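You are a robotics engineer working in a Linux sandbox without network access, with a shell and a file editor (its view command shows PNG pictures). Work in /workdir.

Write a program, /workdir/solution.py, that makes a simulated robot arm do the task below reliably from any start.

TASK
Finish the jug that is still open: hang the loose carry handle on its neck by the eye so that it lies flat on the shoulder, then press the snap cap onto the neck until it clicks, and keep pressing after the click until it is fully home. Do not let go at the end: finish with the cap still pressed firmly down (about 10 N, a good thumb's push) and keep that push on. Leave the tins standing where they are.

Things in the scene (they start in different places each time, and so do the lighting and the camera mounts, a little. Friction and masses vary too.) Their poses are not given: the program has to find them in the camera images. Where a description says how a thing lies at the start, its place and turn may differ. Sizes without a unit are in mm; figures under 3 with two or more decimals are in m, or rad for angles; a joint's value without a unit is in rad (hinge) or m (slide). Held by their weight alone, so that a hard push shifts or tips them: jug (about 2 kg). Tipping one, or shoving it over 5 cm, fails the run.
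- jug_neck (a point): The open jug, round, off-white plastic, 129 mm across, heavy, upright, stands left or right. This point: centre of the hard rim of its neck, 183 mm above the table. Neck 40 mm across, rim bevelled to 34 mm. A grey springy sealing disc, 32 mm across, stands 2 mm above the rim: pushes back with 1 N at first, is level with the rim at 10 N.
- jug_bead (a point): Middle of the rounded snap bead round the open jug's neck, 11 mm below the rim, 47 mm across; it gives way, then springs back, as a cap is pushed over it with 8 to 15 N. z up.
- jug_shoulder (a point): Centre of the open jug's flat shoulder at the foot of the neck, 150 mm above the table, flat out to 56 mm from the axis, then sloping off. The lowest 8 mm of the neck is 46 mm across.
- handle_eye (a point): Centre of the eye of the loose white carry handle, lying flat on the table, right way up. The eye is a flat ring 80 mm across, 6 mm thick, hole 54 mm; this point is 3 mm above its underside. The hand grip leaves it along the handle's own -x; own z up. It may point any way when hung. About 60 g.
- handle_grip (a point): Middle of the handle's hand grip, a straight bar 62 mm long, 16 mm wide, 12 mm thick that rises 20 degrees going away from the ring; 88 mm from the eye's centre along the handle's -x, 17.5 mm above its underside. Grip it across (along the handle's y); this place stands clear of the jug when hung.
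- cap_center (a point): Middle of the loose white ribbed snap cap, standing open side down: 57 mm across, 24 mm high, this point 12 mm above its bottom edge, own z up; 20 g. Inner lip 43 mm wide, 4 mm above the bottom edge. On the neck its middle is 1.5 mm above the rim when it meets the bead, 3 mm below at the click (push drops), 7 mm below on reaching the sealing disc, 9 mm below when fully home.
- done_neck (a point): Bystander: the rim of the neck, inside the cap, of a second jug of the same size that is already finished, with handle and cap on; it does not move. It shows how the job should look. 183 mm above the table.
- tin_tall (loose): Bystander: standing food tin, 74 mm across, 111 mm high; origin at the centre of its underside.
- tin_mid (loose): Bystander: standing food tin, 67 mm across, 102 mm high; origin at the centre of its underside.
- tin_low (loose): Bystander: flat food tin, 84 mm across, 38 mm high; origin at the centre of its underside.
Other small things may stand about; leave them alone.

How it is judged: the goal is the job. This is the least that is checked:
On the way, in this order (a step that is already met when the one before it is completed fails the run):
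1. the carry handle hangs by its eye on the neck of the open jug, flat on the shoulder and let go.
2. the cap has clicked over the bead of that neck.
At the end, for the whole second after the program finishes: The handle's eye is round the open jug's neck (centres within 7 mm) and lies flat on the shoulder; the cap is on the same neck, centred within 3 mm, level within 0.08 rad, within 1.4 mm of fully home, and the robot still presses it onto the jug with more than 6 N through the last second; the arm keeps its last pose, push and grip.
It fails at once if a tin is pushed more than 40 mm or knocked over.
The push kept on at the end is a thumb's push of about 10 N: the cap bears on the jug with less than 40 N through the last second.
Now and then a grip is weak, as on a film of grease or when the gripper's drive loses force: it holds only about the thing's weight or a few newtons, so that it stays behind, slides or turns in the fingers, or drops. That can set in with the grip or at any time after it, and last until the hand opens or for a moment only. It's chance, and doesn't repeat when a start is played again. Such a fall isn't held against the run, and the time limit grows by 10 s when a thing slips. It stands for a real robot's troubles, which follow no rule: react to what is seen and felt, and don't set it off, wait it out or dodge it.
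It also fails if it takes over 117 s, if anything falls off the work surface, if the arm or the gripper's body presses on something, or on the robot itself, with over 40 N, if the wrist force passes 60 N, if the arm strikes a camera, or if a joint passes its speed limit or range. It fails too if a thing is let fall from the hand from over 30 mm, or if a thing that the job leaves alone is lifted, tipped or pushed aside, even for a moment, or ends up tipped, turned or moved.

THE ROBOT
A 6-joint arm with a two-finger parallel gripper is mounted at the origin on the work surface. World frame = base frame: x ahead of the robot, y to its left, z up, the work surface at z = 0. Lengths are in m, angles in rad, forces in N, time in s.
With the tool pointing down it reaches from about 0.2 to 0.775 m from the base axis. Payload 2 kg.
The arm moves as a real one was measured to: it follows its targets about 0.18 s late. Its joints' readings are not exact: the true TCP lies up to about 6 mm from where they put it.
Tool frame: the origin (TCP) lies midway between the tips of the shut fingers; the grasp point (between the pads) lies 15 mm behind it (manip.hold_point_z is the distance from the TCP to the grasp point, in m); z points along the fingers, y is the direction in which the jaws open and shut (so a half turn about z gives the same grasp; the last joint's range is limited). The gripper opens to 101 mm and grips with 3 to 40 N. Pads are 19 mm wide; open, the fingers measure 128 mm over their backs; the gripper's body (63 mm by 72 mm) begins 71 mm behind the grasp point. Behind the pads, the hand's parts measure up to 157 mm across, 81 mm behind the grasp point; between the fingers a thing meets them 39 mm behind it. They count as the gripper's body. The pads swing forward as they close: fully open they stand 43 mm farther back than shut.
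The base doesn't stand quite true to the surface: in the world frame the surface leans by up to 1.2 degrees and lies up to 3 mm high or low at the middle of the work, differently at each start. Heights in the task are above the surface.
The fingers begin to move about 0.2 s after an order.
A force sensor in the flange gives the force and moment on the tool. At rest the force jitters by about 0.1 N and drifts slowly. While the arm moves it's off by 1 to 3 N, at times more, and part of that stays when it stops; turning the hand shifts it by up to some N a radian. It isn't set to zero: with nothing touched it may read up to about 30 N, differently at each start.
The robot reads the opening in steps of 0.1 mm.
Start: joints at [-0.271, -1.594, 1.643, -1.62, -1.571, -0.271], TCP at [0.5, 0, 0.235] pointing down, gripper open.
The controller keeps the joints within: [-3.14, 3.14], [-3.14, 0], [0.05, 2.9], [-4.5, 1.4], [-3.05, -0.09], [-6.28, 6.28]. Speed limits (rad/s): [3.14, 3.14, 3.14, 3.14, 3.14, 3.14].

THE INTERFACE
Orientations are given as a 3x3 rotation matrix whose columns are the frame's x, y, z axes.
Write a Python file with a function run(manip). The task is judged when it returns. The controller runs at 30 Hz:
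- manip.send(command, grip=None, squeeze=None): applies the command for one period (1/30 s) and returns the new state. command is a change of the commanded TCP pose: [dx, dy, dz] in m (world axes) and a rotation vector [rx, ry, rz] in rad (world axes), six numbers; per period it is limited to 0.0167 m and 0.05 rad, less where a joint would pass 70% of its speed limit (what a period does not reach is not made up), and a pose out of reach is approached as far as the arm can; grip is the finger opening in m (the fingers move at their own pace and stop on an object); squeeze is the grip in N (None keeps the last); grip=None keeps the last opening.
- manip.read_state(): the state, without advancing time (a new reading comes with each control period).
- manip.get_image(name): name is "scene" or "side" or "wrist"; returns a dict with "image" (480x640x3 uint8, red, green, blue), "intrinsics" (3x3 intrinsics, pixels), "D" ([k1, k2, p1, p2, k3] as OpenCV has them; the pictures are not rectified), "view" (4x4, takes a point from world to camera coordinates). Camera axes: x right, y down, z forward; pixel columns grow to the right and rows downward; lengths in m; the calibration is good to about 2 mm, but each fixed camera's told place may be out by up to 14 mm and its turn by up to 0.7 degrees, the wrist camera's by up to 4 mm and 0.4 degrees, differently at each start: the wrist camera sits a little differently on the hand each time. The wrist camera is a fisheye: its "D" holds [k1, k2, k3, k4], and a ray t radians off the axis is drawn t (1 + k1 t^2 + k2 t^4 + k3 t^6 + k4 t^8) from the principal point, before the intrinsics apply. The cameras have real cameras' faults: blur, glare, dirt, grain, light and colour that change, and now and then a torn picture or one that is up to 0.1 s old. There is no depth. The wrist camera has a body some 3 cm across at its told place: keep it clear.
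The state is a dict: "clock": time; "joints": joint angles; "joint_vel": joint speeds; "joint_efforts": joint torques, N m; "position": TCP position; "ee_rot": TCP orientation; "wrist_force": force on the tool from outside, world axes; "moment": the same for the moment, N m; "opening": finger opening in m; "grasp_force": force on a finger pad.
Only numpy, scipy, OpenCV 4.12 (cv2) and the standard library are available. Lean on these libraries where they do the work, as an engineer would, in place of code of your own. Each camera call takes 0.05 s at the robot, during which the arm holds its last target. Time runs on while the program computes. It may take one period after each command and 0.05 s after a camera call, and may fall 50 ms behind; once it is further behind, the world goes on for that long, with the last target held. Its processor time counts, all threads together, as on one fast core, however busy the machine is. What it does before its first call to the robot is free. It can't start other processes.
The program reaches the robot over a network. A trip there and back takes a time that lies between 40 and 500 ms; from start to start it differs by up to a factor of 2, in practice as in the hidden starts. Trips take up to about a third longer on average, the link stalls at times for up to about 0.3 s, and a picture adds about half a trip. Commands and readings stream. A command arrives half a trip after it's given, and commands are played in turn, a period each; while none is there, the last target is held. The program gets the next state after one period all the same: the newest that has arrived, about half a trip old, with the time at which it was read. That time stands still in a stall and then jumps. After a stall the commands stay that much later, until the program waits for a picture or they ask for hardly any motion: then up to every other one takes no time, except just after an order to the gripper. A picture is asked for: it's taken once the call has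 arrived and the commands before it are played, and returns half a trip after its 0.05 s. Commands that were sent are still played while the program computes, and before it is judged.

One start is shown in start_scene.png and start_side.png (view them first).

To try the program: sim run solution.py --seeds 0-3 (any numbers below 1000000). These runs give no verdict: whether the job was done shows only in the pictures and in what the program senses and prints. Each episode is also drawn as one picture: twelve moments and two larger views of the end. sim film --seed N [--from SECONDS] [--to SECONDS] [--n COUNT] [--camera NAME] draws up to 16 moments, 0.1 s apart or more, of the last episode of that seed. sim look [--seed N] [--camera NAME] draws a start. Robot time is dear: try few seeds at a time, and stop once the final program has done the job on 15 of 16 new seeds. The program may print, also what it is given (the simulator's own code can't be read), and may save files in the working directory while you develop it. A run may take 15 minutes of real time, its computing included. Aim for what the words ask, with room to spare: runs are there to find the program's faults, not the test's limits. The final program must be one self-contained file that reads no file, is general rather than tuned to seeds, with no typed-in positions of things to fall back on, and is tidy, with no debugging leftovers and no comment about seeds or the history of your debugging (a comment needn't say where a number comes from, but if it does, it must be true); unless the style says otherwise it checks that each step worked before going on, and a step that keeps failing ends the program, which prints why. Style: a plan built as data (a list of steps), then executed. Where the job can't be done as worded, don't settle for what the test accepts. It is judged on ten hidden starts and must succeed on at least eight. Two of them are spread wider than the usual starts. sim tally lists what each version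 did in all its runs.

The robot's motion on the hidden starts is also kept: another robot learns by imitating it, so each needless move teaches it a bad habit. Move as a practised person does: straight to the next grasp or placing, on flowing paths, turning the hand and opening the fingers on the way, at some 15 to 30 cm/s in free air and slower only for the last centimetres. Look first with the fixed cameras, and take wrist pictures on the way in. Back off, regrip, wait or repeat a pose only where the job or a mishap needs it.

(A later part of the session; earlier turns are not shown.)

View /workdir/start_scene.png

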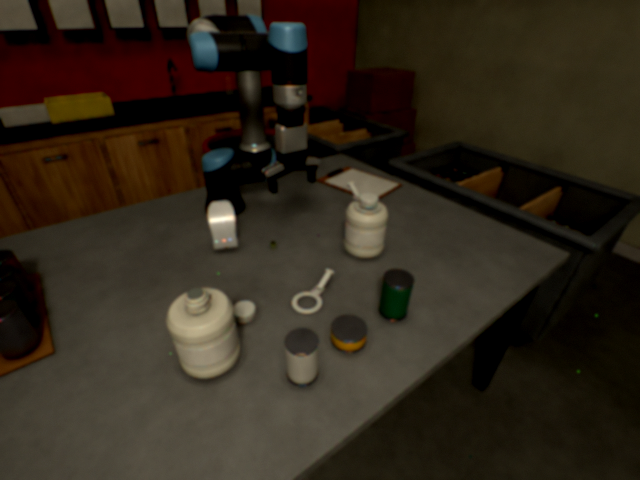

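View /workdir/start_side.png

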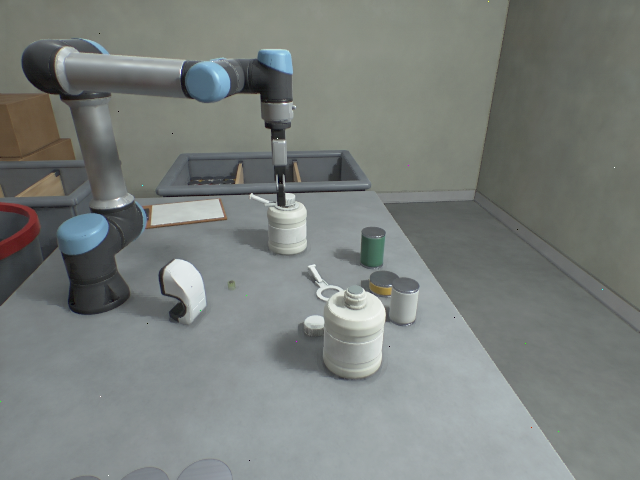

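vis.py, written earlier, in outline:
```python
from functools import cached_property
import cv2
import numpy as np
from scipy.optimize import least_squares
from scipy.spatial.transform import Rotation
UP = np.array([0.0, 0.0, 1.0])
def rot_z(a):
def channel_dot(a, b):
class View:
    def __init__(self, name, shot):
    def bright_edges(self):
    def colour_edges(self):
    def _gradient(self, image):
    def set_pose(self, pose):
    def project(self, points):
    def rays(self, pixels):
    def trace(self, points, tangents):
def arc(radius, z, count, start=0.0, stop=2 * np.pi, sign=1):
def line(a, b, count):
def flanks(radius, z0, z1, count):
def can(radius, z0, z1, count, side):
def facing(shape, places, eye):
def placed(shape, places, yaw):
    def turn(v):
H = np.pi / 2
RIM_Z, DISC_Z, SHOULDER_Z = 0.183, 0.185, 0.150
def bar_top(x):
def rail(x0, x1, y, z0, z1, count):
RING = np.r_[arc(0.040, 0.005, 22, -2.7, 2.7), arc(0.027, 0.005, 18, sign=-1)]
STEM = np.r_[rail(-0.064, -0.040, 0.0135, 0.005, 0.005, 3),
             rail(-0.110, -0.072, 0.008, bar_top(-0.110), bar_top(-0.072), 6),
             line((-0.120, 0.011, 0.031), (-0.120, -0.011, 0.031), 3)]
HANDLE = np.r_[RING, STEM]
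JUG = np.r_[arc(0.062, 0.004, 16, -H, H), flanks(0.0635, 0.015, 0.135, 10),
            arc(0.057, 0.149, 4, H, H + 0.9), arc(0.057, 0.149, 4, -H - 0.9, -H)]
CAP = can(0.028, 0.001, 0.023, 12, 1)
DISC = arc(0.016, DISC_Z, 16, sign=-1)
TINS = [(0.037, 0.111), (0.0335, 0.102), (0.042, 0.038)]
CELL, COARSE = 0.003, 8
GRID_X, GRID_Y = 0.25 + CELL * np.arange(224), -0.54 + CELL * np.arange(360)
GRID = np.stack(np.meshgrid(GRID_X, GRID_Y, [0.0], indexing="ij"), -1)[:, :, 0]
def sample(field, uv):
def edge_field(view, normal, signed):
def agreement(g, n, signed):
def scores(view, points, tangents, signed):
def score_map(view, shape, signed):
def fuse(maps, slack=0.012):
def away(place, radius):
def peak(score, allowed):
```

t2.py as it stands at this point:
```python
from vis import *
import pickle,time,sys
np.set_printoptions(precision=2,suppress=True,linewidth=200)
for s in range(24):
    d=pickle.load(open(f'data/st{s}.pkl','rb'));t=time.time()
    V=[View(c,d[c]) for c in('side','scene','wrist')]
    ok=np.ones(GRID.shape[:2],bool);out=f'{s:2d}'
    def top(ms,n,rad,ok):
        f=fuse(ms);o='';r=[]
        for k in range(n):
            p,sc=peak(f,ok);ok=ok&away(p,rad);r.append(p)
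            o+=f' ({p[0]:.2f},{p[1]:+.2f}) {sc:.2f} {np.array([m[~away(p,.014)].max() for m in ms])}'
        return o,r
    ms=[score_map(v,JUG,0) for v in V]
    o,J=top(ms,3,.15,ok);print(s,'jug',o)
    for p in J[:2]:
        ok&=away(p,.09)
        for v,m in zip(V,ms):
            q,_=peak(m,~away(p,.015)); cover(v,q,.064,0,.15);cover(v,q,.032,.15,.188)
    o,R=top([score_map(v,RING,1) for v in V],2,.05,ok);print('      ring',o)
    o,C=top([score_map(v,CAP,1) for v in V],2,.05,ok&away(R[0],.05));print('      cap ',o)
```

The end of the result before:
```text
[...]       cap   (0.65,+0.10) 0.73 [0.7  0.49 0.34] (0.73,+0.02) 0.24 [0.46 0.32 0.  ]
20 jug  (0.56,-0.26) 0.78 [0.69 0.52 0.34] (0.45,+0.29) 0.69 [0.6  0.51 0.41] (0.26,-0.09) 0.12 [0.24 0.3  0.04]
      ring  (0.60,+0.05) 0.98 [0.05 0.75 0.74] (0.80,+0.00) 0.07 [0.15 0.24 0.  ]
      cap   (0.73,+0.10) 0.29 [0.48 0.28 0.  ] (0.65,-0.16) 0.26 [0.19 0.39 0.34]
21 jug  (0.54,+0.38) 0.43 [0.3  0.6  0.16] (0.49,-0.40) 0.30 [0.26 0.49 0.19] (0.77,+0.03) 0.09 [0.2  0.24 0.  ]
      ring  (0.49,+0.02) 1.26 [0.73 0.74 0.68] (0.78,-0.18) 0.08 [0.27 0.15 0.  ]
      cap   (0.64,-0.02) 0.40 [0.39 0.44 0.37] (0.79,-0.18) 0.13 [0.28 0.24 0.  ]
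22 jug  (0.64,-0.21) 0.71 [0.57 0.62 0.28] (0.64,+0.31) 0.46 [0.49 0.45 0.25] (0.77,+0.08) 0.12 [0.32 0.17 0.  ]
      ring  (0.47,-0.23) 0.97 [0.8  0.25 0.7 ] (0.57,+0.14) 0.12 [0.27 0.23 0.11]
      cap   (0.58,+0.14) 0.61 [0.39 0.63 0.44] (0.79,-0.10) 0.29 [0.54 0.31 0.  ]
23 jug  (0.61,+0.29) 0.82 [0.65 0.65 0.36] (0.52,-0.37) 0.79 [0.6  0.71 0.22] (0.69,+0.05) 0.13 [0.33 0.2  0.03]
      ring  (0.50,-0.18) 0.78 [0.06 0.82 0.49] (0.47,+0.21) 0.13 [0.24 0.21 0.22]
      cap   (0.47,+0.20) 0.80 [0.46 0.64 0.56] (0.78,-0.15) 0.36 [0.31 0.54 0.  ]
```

```bash
cd /workdir; cat >> vis.py <<'E'


def tin_shape(radius, height):
    return np.r_[can(radius, 0.001, height, 8, round(height / 0.016)), arc(radius, height, 6, -H, H)]


def around(place, reach, step):
    d = np.arange(-reach, reach + 1e-9, step)
    return place + np.stack(np.meshgrid(d, d, [0.0], indexing="ij"), -1).reshape(-1, 3)


def best_near(view, shape, place, reach, step, signed):
    places = around(place, reach, step)
    s = scores(view, *facing(shape, places, view.eye), signed)
    return places[np.argmax(s)], float(s.max())


def pin_down(views, maps, place, radius, height):
    """Where each camera has the thing found near `place`; it is blanked out of the pictures."""
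    spots, weights = [], []
    for view, m in zip(views, maps):
        spot, score = peak(m, ~away(place, 0.016))
        spots.append(spot if score > 0.25 else place)
        weights.append(max(score, 0.01) ** 3)
        cover(view, spots[-1], radius + 0.002, 0, height + 0.002)
    return np.average(spots, axis=0, weights=weights), spots


YAWS = np.radians(np.arange(-180, 180, 3.0))


def stem_scores(view, place, signed=True):
    return scores(view, *placed(STEM, np.tile(place, (len(YAWS), 1)), YAWS), signed)


def survey(views):
    allowed = np.ones(GRID.shape[:2], bool)
    maps = [score_map(v, JUG, False) for v in views]
    fused, jugs = fuse(maps), []
    for _ in range(2):
        place, score = peak(fused, allowed)
        place, spots = pin_down(views, maps, place, 0.0635, 0.148)
        allowed &= away(place, 0.10)
        for v in views:
            v.free, kept = np.ones_like(v.free), v.free
            v.kept = kept
        opened, capped, stem = [], [], 0
        for v, spot in zip(views, spots):
            opened.append(max(0, best_near(v, DISC, spot, 0.009, 0.0015, True)[1]))
            at, s = best_near(v, can(0.028, 0.163, 0.185, 12, 2), spot, 0.009, 0.0015, False)
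            capped.append(max(0, s))
            stem = stem + np.maximum(stem_scores(v, spot + SHOULDER_Z * UP, False), 0) ** 2
            v.free = v.kept
            cover(v, spot, 0.031, 0.15, 0.188)
        jugs.append(dict(place=place, score=score, opened=np.array(opened), capped=np.array(capped), stem=stem.max(), yaw=YAWS[np.argmax(stem)]))
    tins = []
    maps = {size: [score_map(v, tin_shape(*size), False) for v in views[:2]] for size in TINS}
    fused = {size: fuse(m) for size, m in maps.items()}
    while fused:
        size = max(fused, key=lambda k: peak(fused[k], allowed)[1])
        place, score = peak(fused.pop(size), allowed)
        place, _ = pin_down(views, maps[size], place, *size)
        allowed &= away(place, size[0] + 0.025)
        tins.append((place, size, score))
    maps = [score_map(v, RING, True) for v in views]
    place, rs = peak(fuse(maps), allowed)
    stem, spots, w = 0, [], []
    for v in views:
        spot, s = best_near(v, RING, place, 0.018, 0.0015, True)
        spots.append(spot); w.append(max(s, 0.01) ** 3)
        if s > 0.15:
            stem = stem + np.maximum(stem_scores(v, spot), 0) ** 2
    place = np.average(spots, axis=0, weights=w)
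    handle = (place, YAWS[np.argmax(stem)], rs, np.max(stem))
    allowed &= away(place, 0.06)
    f = fuse([score_map(v, CAP, True) for v in views])
    caps = []
    for _ in range(2):
        caps.append(peak(f, allowed)); allowed &= away(caps[-1][0], 0.04)
    return jugs, tins, handle, caps
E
cat > t2.py <<'E'
from vis import *
import pickle,time,sys
np.set_printoptions(precision=2,suppress=True,linewidth=200)
ims=[]
for s in range(24):
    d=pickle.load(open(f'data/st{s}.pkl','rb'));t=time.time()
    V=[View(c,d[c]) for c in('side','scene','wrist')]
    J,T,Hn,C=survey(V)
    print(s,round(time.time()-t,2))
    for j in J: print('   jug',j['place'][:2],j['opened'],j['capped'],'%.2f %.0f'%(j['stem'],np.degrees(j['yaw'])))
    print('   tins',*[f'{p[:2]} {z[1]} {sc:.2f}' for p,z,sc in T])
    print('   handle',Hn[0][:2],'%.0f %.2f %.2f'%(np.degrees(Hn[1]),Hn[2],Hn[3]),' cap',*[f'{p[:2]} {sc:.2f}' for p,sc in C])
    v=V[0];im=cv2.resize(v.image[...,::-1],None,fx=1.5,fy=1.5)
    def dr(P,c):
        for p in v.project(P): cv2.circle(im,tuple(np.round(p*1.5).astype(int)),1,c,-1)
    for j in J: dr(facing(JUG,j['place'],v.eye)[0],(0,0,255))
    for p,z,sc in T: dr(facing(tin_shape(*z),p,v.eye)[0],(255,0,0))
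    dr(placed(HANDLE,Hn[0],np.array(Hn[1]))[0],(255,0,255));dr(facing(CAP,C[0][0],v.eye)[0],(0,160,0))
    ims.append(im[260:600,320:680])
cv2.imwrite('pics/z.png',np.vstack([np.hstack(ims[i:i+6]) for i in range(0,24,6)]))
E
python3 t2.py
```

View /workdir/pics/z.png

```text
0 0.96
   jug [ 0.51 -0.19] [0 0 0] [0.46 0.27 0.32] 0.47 0
   jug [0.45 0.38] [0.06 0.35 0.  ] [0.22 0.26 0.  ] 0.23 54
   tins [ 0.74 -0.11] 0.111 0.30 [0.76 0.15] 0.102 0.28 [0.78 0.02] 0.038 0.16
   handle [0.52 0.2 ] 177 0.17 0.23  cap [0.45 0.03] 0.31 [ 0.31 -0.24] 0.08
1 0.88
   jug [ 0.58 -0.39] [0.72 0.19 0.  ] [0.19 0.06 0.  ] 0.13 24
   jug [0.59 0.36] [0.16 0.   0.  ] [0.2  0.23 0.  ] 0.23 144
   tins [0.78 0.14] 0.102 0.52 [0.81 0.02] 0.038 0.35 [ 0.78 -0.18] 0.111 0.11
   handle [ 0.58 -0.17] 33 0.98 0.91  cap [0.6  0.02] 0.42 [0.9  0.13] 0.08
2 0.94
   jug [ 0.64 -0.29] [0 0 0] [0.61 0.51 0.  ] 0.55 -3
   jug [0.55 0.39] [0.   0.13 0.  ] [0.   0.21 0.  ] 0.22 147
   tins [0.82 0.  ] 0.111 0.56 [0.77 0.13] 0.102 0.31 [ 0.79 -0.12] 0.038 0.30
   handle [ 0.55 -0.06] 30 1.16 1.06  cap [0.63 0.06] 0.62 [ 0.53 -0.15] 0.14
3 1.05
   jug [ 0.54 -0.22] [0.08 0.22 0.51] [0.07 0.02 0.3 ] 0.05 -153
   jug [0.43 0.35] [0.24 0.   0.  ] [0.05 0.03 0.  ] 0.26 24
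   tins [0.75 0.17] 0.102 0.54 [ 0.82 -0.18] 0.038 0.52 [ 0.77 -0.29] 0.111 0.16
   handle [0.46 0.17] 84 0.91 0.55  cap [0.64 0.02] 0.42 [0.75 0.05] 0.14
4 0.95
   jug [ 0.53 -0.33] [0. 0. 0.] [0.45 0.36 0.  ] 0.40 -36
   jug [0.5  0.42] [0.   0.06 0.  ] [0.07 0.04 0.  ] 0.19 99
   tins [0.76 0.13] 0.111 0.38 [ 0.81 -0.14] 0.038 0.32 [0.75 0.02] 0.102 0.18
   handle [ 0.57 -0.11] -105 0.75 0.93  cap [0.61 0.17] 0.49 [0.58 0.2 ] 0.15
5 0.9
   jug [ 0.49 -0.29] [0.6  0.42 0.  ] [0.11 0.05 0.07] 0.07 -120
   jug [0.62 0.29] [0.28 0.   0.  ] [0.28 0.2  0.  ] 0.15 99
   tins [ 0.79 -0.15] 0.111 0.46 [0.74 0.04] 0.038 0.24 [0.76 0.22] 0.102 0.24
   handle [0.61 0.02] -132 1.07 0.49  cap [ 0.54 -0.11] 0.50 [0.72 0.12] 0.13
6 0.87
   jug [ 0.5  -0.33] [0. 0. 0.] [0.57 0.08 0.  ] 0.36 -9
   jug [0.49 0.4 ] [0.15 0.   0.  ] [0.21 0.12 0.  ] 0.17 24
   tins [0.75 0.18] 0.111 0.53 [ 0.77 -0.15] 0.038 0.45 [0.78 0.03] 0.102 0.32
   handle [0.54 0.  ] -60 1.02 1.12  cap [0.63 0.16] 0.63 [0.64 0.2 ] 0.14
7 0.87
   jug [ 0.43 -0.33] [0.46 0.22 0.  ] [0.15 0.06 0.  ] 0.01 -153
   jug [0.54 0.43] [0 0 0] [0.16 0.39 0.  ] 0.18 144
   tins [ 0.76 -0.13] 0.111 0.44 [0.78 0.13] 0.038 0.38 [ 0.74 -0.02] 0.102 0.24
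   handle [0.48 0.  ] 96 1.08 0.80  cap [ 0.62 -0.18] 0.69 [ 0.62 -0.14] 0.14
8 0.85
   jug [0.42 0.4 ] [0.16 0.2  0.  ] [0.   0.09 0.  ] 0.12 33
   jug [ 0.57 -0.36] [0. 0. 0.] [0.59 0.08 0.  ] 0.24 -15
   tins [ 0.76 -0.16] 0.102 0.40 [ 0.78 -0.02] 0.038 0.27 [0.77 0.15] 0.111 0.13
   handle [0.49 0.14] 126 0.90 0.62  cap [ 0.66 -0.17] 0.14 [ 0.26 -0.04] 0.11
9 0.84
   jug [0.5  0.32] [0.05 0.   0.  ] [0.21 0.04 0.  ] 0.49 39
   jug [ 0.66 -0.21] [0.23 0.31 0.11] [0.11 0.13 0.12] 0.07 -102
   tins [ 0.77 -0.12] 0.111 0.30 [ 0.8  -0.02] 0.038 0.17 [0.75 0.11] 0.102 0.16
   handle [ 0.41 -0.12] 135 1.06 0.74  cap [0.47 0.02] 0.45 [0.46 0.06] 0.15
10 0.84
   jug [0.55 0.23] [0.39 0.   0.01] [0.12 0.06 0.18] 0.18 99
   jug [ 0.57 -0.39] [0.02 0.01 0.  ] [0.61 0.46 0.  ] 0.36 3
   tins [0.8  0.17] 0.111 0.51 [0.84 0.34] 0.038 0.23 [ 0.77 -0.12] 0.102 0.21
   handle [ 0.49 -0.15] -48 1.04 0.84  cap [0.69 0.21] 0.29 [0.91 0.17] 0.10
11 0.87
   jug [0.59 0.22] [0.43 0.12 0.25] [0.03 0.   0.19] 0.02 15
   jug [ 0.59 -0.22] [0. 0. 0.] [0.62 0.42 0.31] 0.40 -21
   tins [ 0.73 -0.03] 0.111 0.31 [ 0.74 -0.16] 0.038 0.29 [0.77 0.19] 0.102 0.24
   handle [ 0.41 -0.1 ] -96 0.94 0.97  cap [0.49 0.04] 0.48 [0.5  0.08] 0.17
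12 0.85
   jug [ 0.61 -0.23] [0.31 0.   0.  ] [0.22 0.21 0.11] 0.02 159
   jug [0.41 0.34] [0.   0.11 0.  ] [0.6  0.31 0.  ] 0.36 -15
   tins [ 0.82 -0.09] 0.038 0.43 [0.79 0.02] 0.102 0.42 [0.81 0.13] 0.111 0.24
   handle [ 0.59 -0.03] 132 0.28 0.57  cap [ 0.5  -0.17] 0.57 [ 0.27 -0.1 ] 0.15
13 0.88
   jug [ 0.52 -0.35] [0.01 0.53 0.  ] [0.22 0.11 0.  ] 0.01 -45
   jug [0.55 0.26] [0 0 0] [0.48 0.1  0.15] 0.26 -24
   tins [0.75 0.17] 0.038 0.44 [ 0.78 -0.06] 0.102 0.42 [ 0.82 -0.16] 0.111 0.37
   handle [0.49 0.  ] 138 0.99 0.97  cap [ 0.55 -0.17] 0.55 [0.25 0.45] 0.10
14 0.98
   jug [ 0.63 -0.24] [0.29 0.24 0.03] [0.13 0.04 0.16] 0.00 -165
   jug [0.61 0.34] [0.07 0.   0.  ] [0.45 0.45 0.  ] 0.31 48
   tins [0.81 0.2 ] 0.102 0.46 [ 0.76 -0.15] 0.038 0.29 [ 0.25 -0.11] 0.111 0.10
   handle [0.48 0.11] -108 1.18 1.44  cap [ 0.67 -0.11] 0.32 [ 0.77 -0.02] 0.18
15 0.89
   jug [0.52 0.3 ] [0.07 0.52 0.  ] [0.08 0.11 0.  ] 0.16 81
   jug [ 0.52 -0.42] [0. 0. 0.] [0.45 0.38 0.  ] 0.33 0
   tins [0.78 0.18] 0.102 0.55 [ 0.82 -0.17] 0.111 0.38 [ 0.81 -0.02] 0.038 0.25
   handle [ 0.47 -0.18] -174 0.91 0.63  cap [0.7  0.11] 0.51 [0.71 0.15] 0.17
16 0.88
   jug [ 0.45 -0.26] [0.31 0.24 0.23] [0.24 0.   0.16] 0.03 -138
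   jug [0.62 0.33] [0 0 0] [0.61 0.47 0.  ] 0.14 -180
   tins [ 0.73 -0.17] 0.038 0.63 [0.79 0.  ] 0.111 0.62 [0.8  0.11] 0.102 0.26
   handle [0.64 0.18] 138 1.32 0.49  cap [ 0.54 -0.03] 0.54 [0.71 0.16] 0.08
17 0.99
   jug [ 0.43 -0.34] [0.01 0.   0.  ] [0.47 0.42 0.  ] 0.52 6
   jug [0.58 0.34] [0 0 0] [0.12 0.02 0.  ] 0.16 93
   tins [ 0.77 -0.19] 0.111 0.28 [0.76 0.12] 0.102 0.23 [0.71 0.19] 0.038 0.19
   handle [0.49 0.06] -153 1.29 0.81  cap [ 0.69 -0.11] 0.21 [ 0.69 -0.07] 0.12
18 0.94
   jug [ 0.48 -0.35] [0.29 0.02 0.  ] [0.15 0.04 0.  ] 0.01 -147
   jug [0.44 0.4 ] [0.   0.21 0.  ] [0.39 0.16 0.  ] 0.30 -3
   tins [ 0.81 -0.08] 0.111 0.36 [ 0.77 -0.06] 0.038 0.20 [0.74 0.01] 0.102 0.16
   handle [ 0.57 -0.01] -111 0.97 1.46  cap [0.45 0.15] 0.49 [0.48 0.13] 0.14
19 1.11
   jug [ 0.51 -0.27] [0.35 0.09 0.  ] [0.16 0.05 0.07] 0.04 -102
   jug [0.51 0.23] [0.02 0.   0.05] [0.3  0.25 0.31] 0.40 15
   tins [ 0.76 -0.17] 0.111 0.66 [0.76 0.14] 0.038 0.47 [0.73 0.02] 0.102 0.29
   handle [0.49 0.04] 132 0.60 0.71  cap [0.66 0.1 ] 0.56 [0.67 0.14] 0.14
20 0.98
   jug [ 0.56 -0.26] [0.64 0.3  0.  ] [0.44 0.15 0.12] 0.01 -174
   jug [0.45 0.28] [0.1  0.11 0.  ] [0.38 0.   0.06] 0.52 27
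   tins [ 0.76 -0.15] 0.111 0.42 [ 0.81 -0.03] 0.038 0.34 [0.73 0.11] 0.102 0.25
   handle [0.6  0.05] 72 0.98 0.84  cap [ 0.65 -0.15] 0.25 [0.25 0.49] 0.10
21 1.02
   jug [0.53 0.39] [0.31 0.18 0.  ] [0.04 0.03 0.  ] 0.11 144
   jug [ 0.48 -0.4 ] [0.01 0.02 0.  ] [0.46 0.42 0.  ] 0.29 -51
   tins [0.76 0.16] 0.111 0.34 [0.71 0.24] 0.038 0.23 [0.8  0.03] 0.102 0.17
   handle [0.49 0.02] 63 1.26 1.02  cap [ 0.64 -0.02] 0.40 [0.61 0.01] 0.13
22 0.89
   jug [ 0.64 -0.21] [0.2  0.13 0.32] [0.25 0.3  0.2 ] 0.03 -6
   jug [0.64 0.31] [0.01 0.   0.  ] [0.25 0.46 0.  ] 0.37 9
   tins [ 0.79 -0.13] 0.038 0.67 [0.79 0.06] 0.111 0.36 [0.75 0.16] 0.102 0.10
   handle [ 0.47 -0.22] -126 0.96 0.49  cap [0.58 0.14] 0.61 [0.59 0.17] 0.14
23 0.9
   jug [0.61 0.29] [0.23 0.26 0.  ] [0.1  0.07 0.  ] 0.08 -165
   jug [ 0.52 -0.37] [0 0 0] [0.6  0.51 0.  ] 0.57 -27
   tins [0.72 0.04] 0.111 0.68 [ 0.77 -0.16] 0.102 0.53 [0.76 0.16] 0.038 0.41
   handle [ 0.49 -0.18] -30 0.78 0.52  cap [0.47 0.2 ] 0.80 [0.45 0.23] 0.27
```

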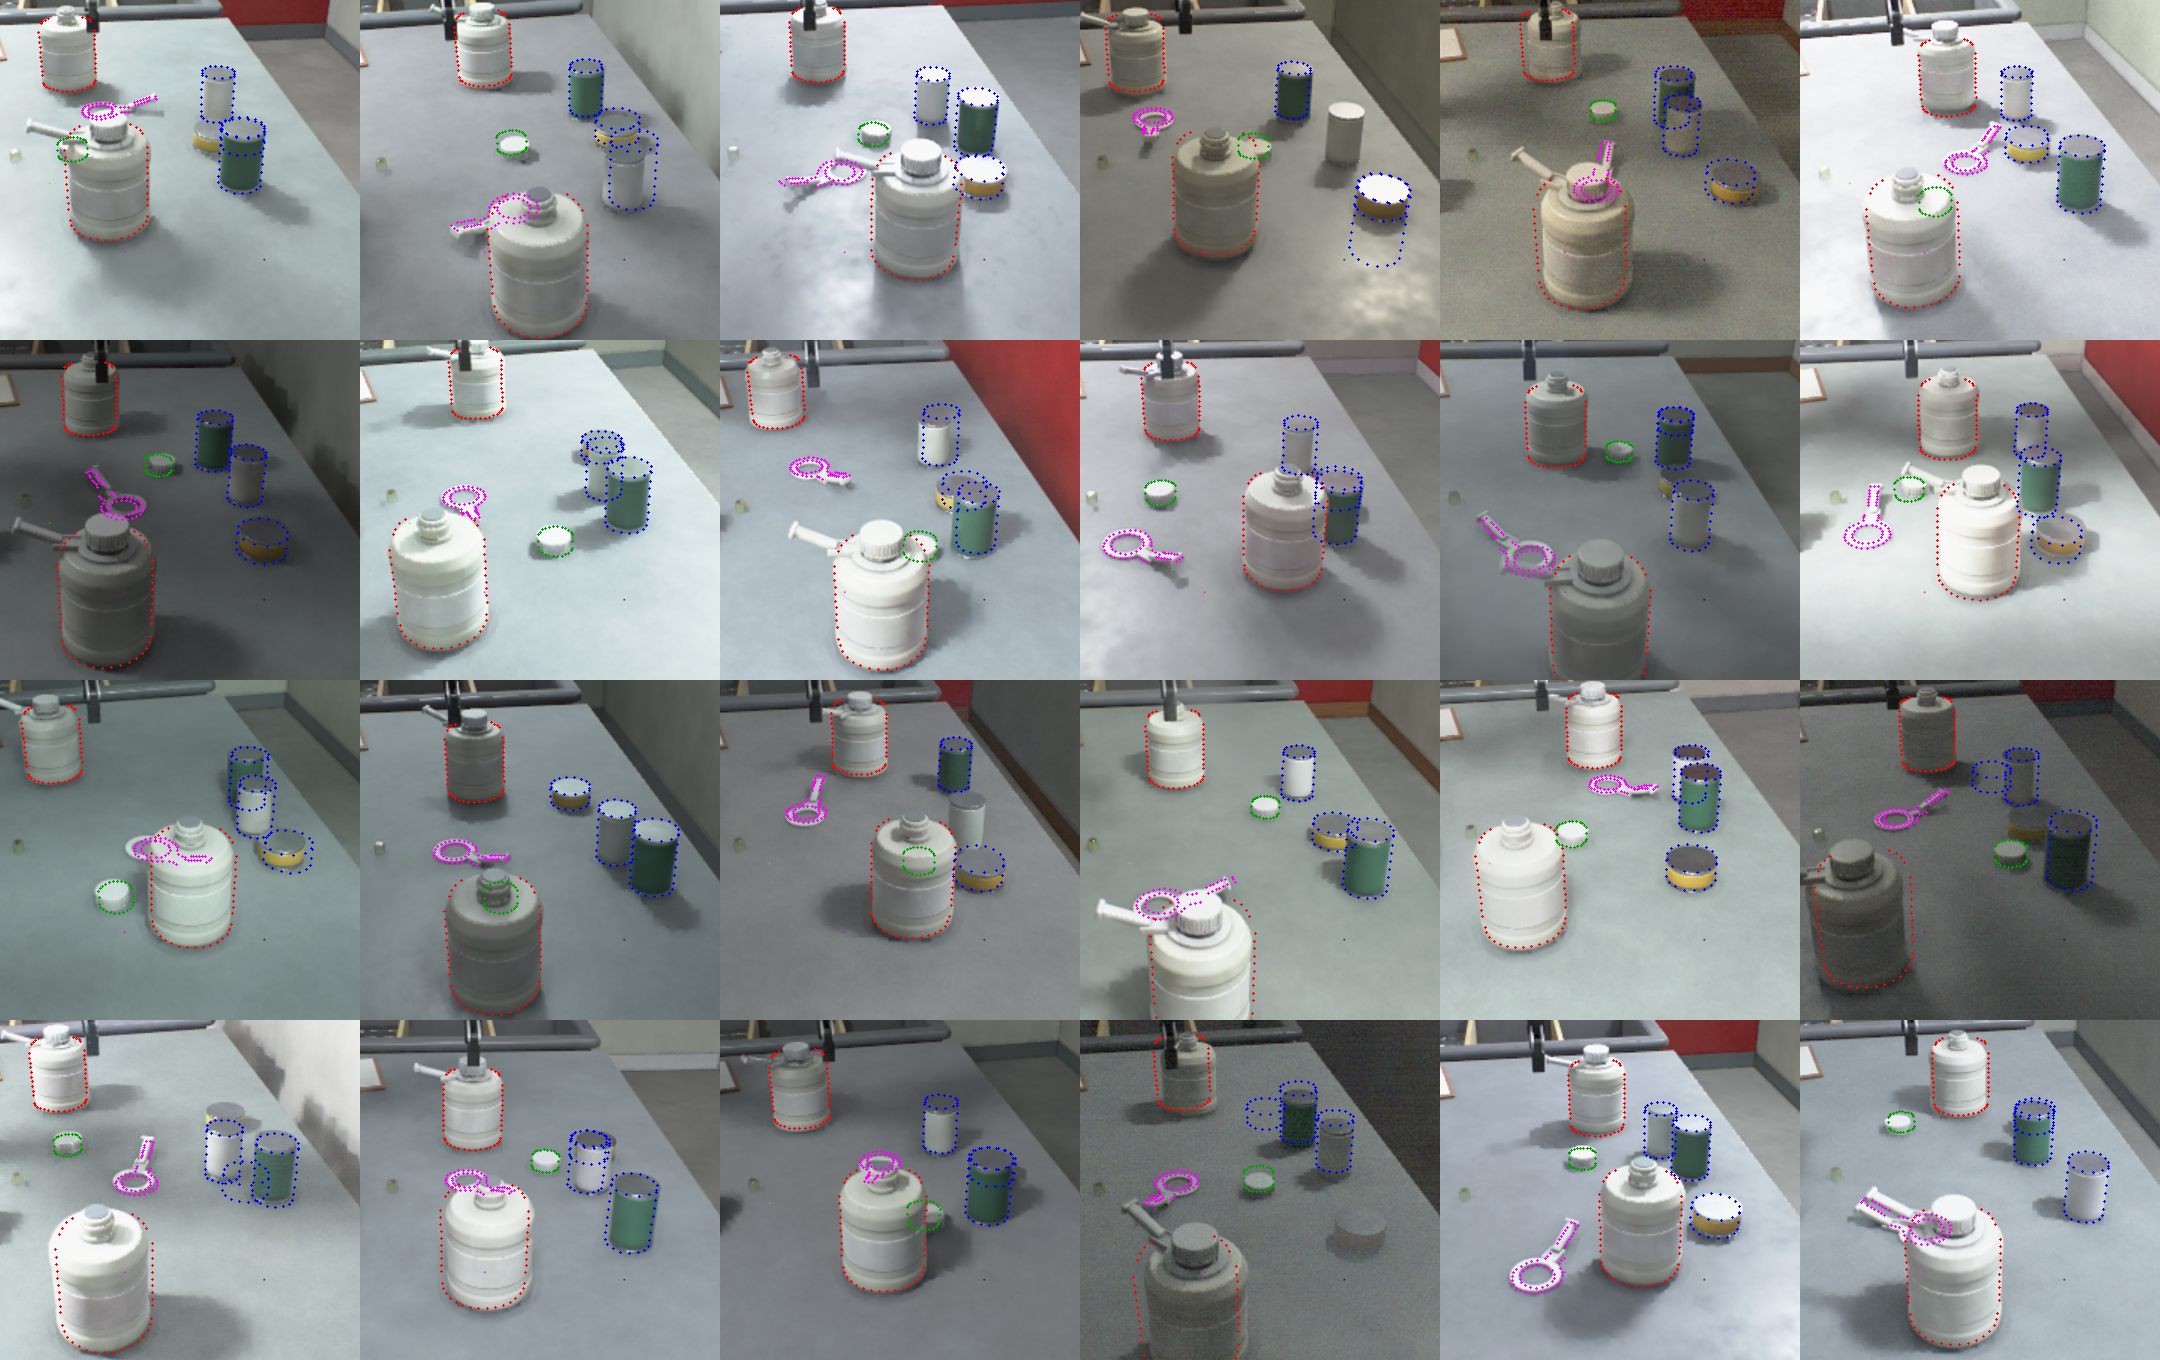

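```bash
cd /workdir; cat > t3.py <<'E'
from vis import *
import pickle
ims=[];ref=None;sh=[]
for s in range(24):
    d=pickle.load(open(f'data/st{s}.pkl','rb'));v=View('wrist',d['wrist'])
    g=np.log(v.grey+10);g=(g-cv2.GaussianBlur(g,(0,0),8))
    m=np.zeros((480,640),np.uint8);m[280:360,90:180]=1;m[280:345,405:490]=1
    if ref is None: pass
    ims.append((g,v.image))
ref=ims[2][0];acc=0;Ws=[]
for g,im in ims:
    r=cv2.matchTemplate(g[270:385,70:190],ref[290:365,90:170],cv2.TM_CCOEFF_NORMED);y,x=np.unravel_index(r.argmax(),r.shape)
    W=np.float32([[1,0,x-20],[0,1,y-20]])
    _,W=cv2.findTransformECC(ref,g,W,cv2.MOTION_AFFINE,(3,100,1e-5),m,1);Ws.append(W)
Ws=np.array(Ws);c=Ws@[290,320,1];print(c.mean(0),c.std(0),Ws[:,0,0].mean(),Ws[:,0,0].std())
M=np.r_[Ws.mean(0),[[0,0,1]]]
for (g,im),W in zip(ims,Ws):
    A=(np.r_[W,[[0,0,1]]]@np.linalg.inv(M))[:2]
    acc=acc+cv2.warpAffine(im.astype(np.float32),A,(640,480),flags=cv2.INTER_LINEAR|cv2.WARP_INVERSE_MAP)/24
np.save('data/avg.npy',acc)
im=cv2.resize(np.clip(acc[...,::-1]*1.8,0,255).astype(np.uint8),None,fx=9,fy=9,interpolation=cv2.INTER_CUBIC)
st=d['state']
for sg in(1,-1):
  for a,b in[((.0095,.05035,-.043),(-.0095,.05035,-.043)),((-.0095,.05035,-.043),(-.0095,.05035,-.073)),((.0095,.05035,-.043),(.0095,.05035,-.073)),((.0095,.05035,-.043),(.0095,.064,-.043)),((.0095,.064,-.043),(.0095,.064,-.073))]:
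    P=line(a,b,20)[:,:3]*[1,sg,1]@st['ee_rot'].T+st['position']
    for p in v.project(P): cv2.circle(im,tuple(np.round(p*9+4).astype(int)),2,(0,0,255),-1)
cv2.imwrite('pics/z.png',np.hstack([im[285*9:385*9,80*9:180*9],im[285*9:385*9,405*9:505*9]]))
E
python3 t3.py
```

View /workdir/pics/z.png

```text
[287.53770112 316.02131551] [3.61329102 4.16530897] 1.0124258 0.011364725
```

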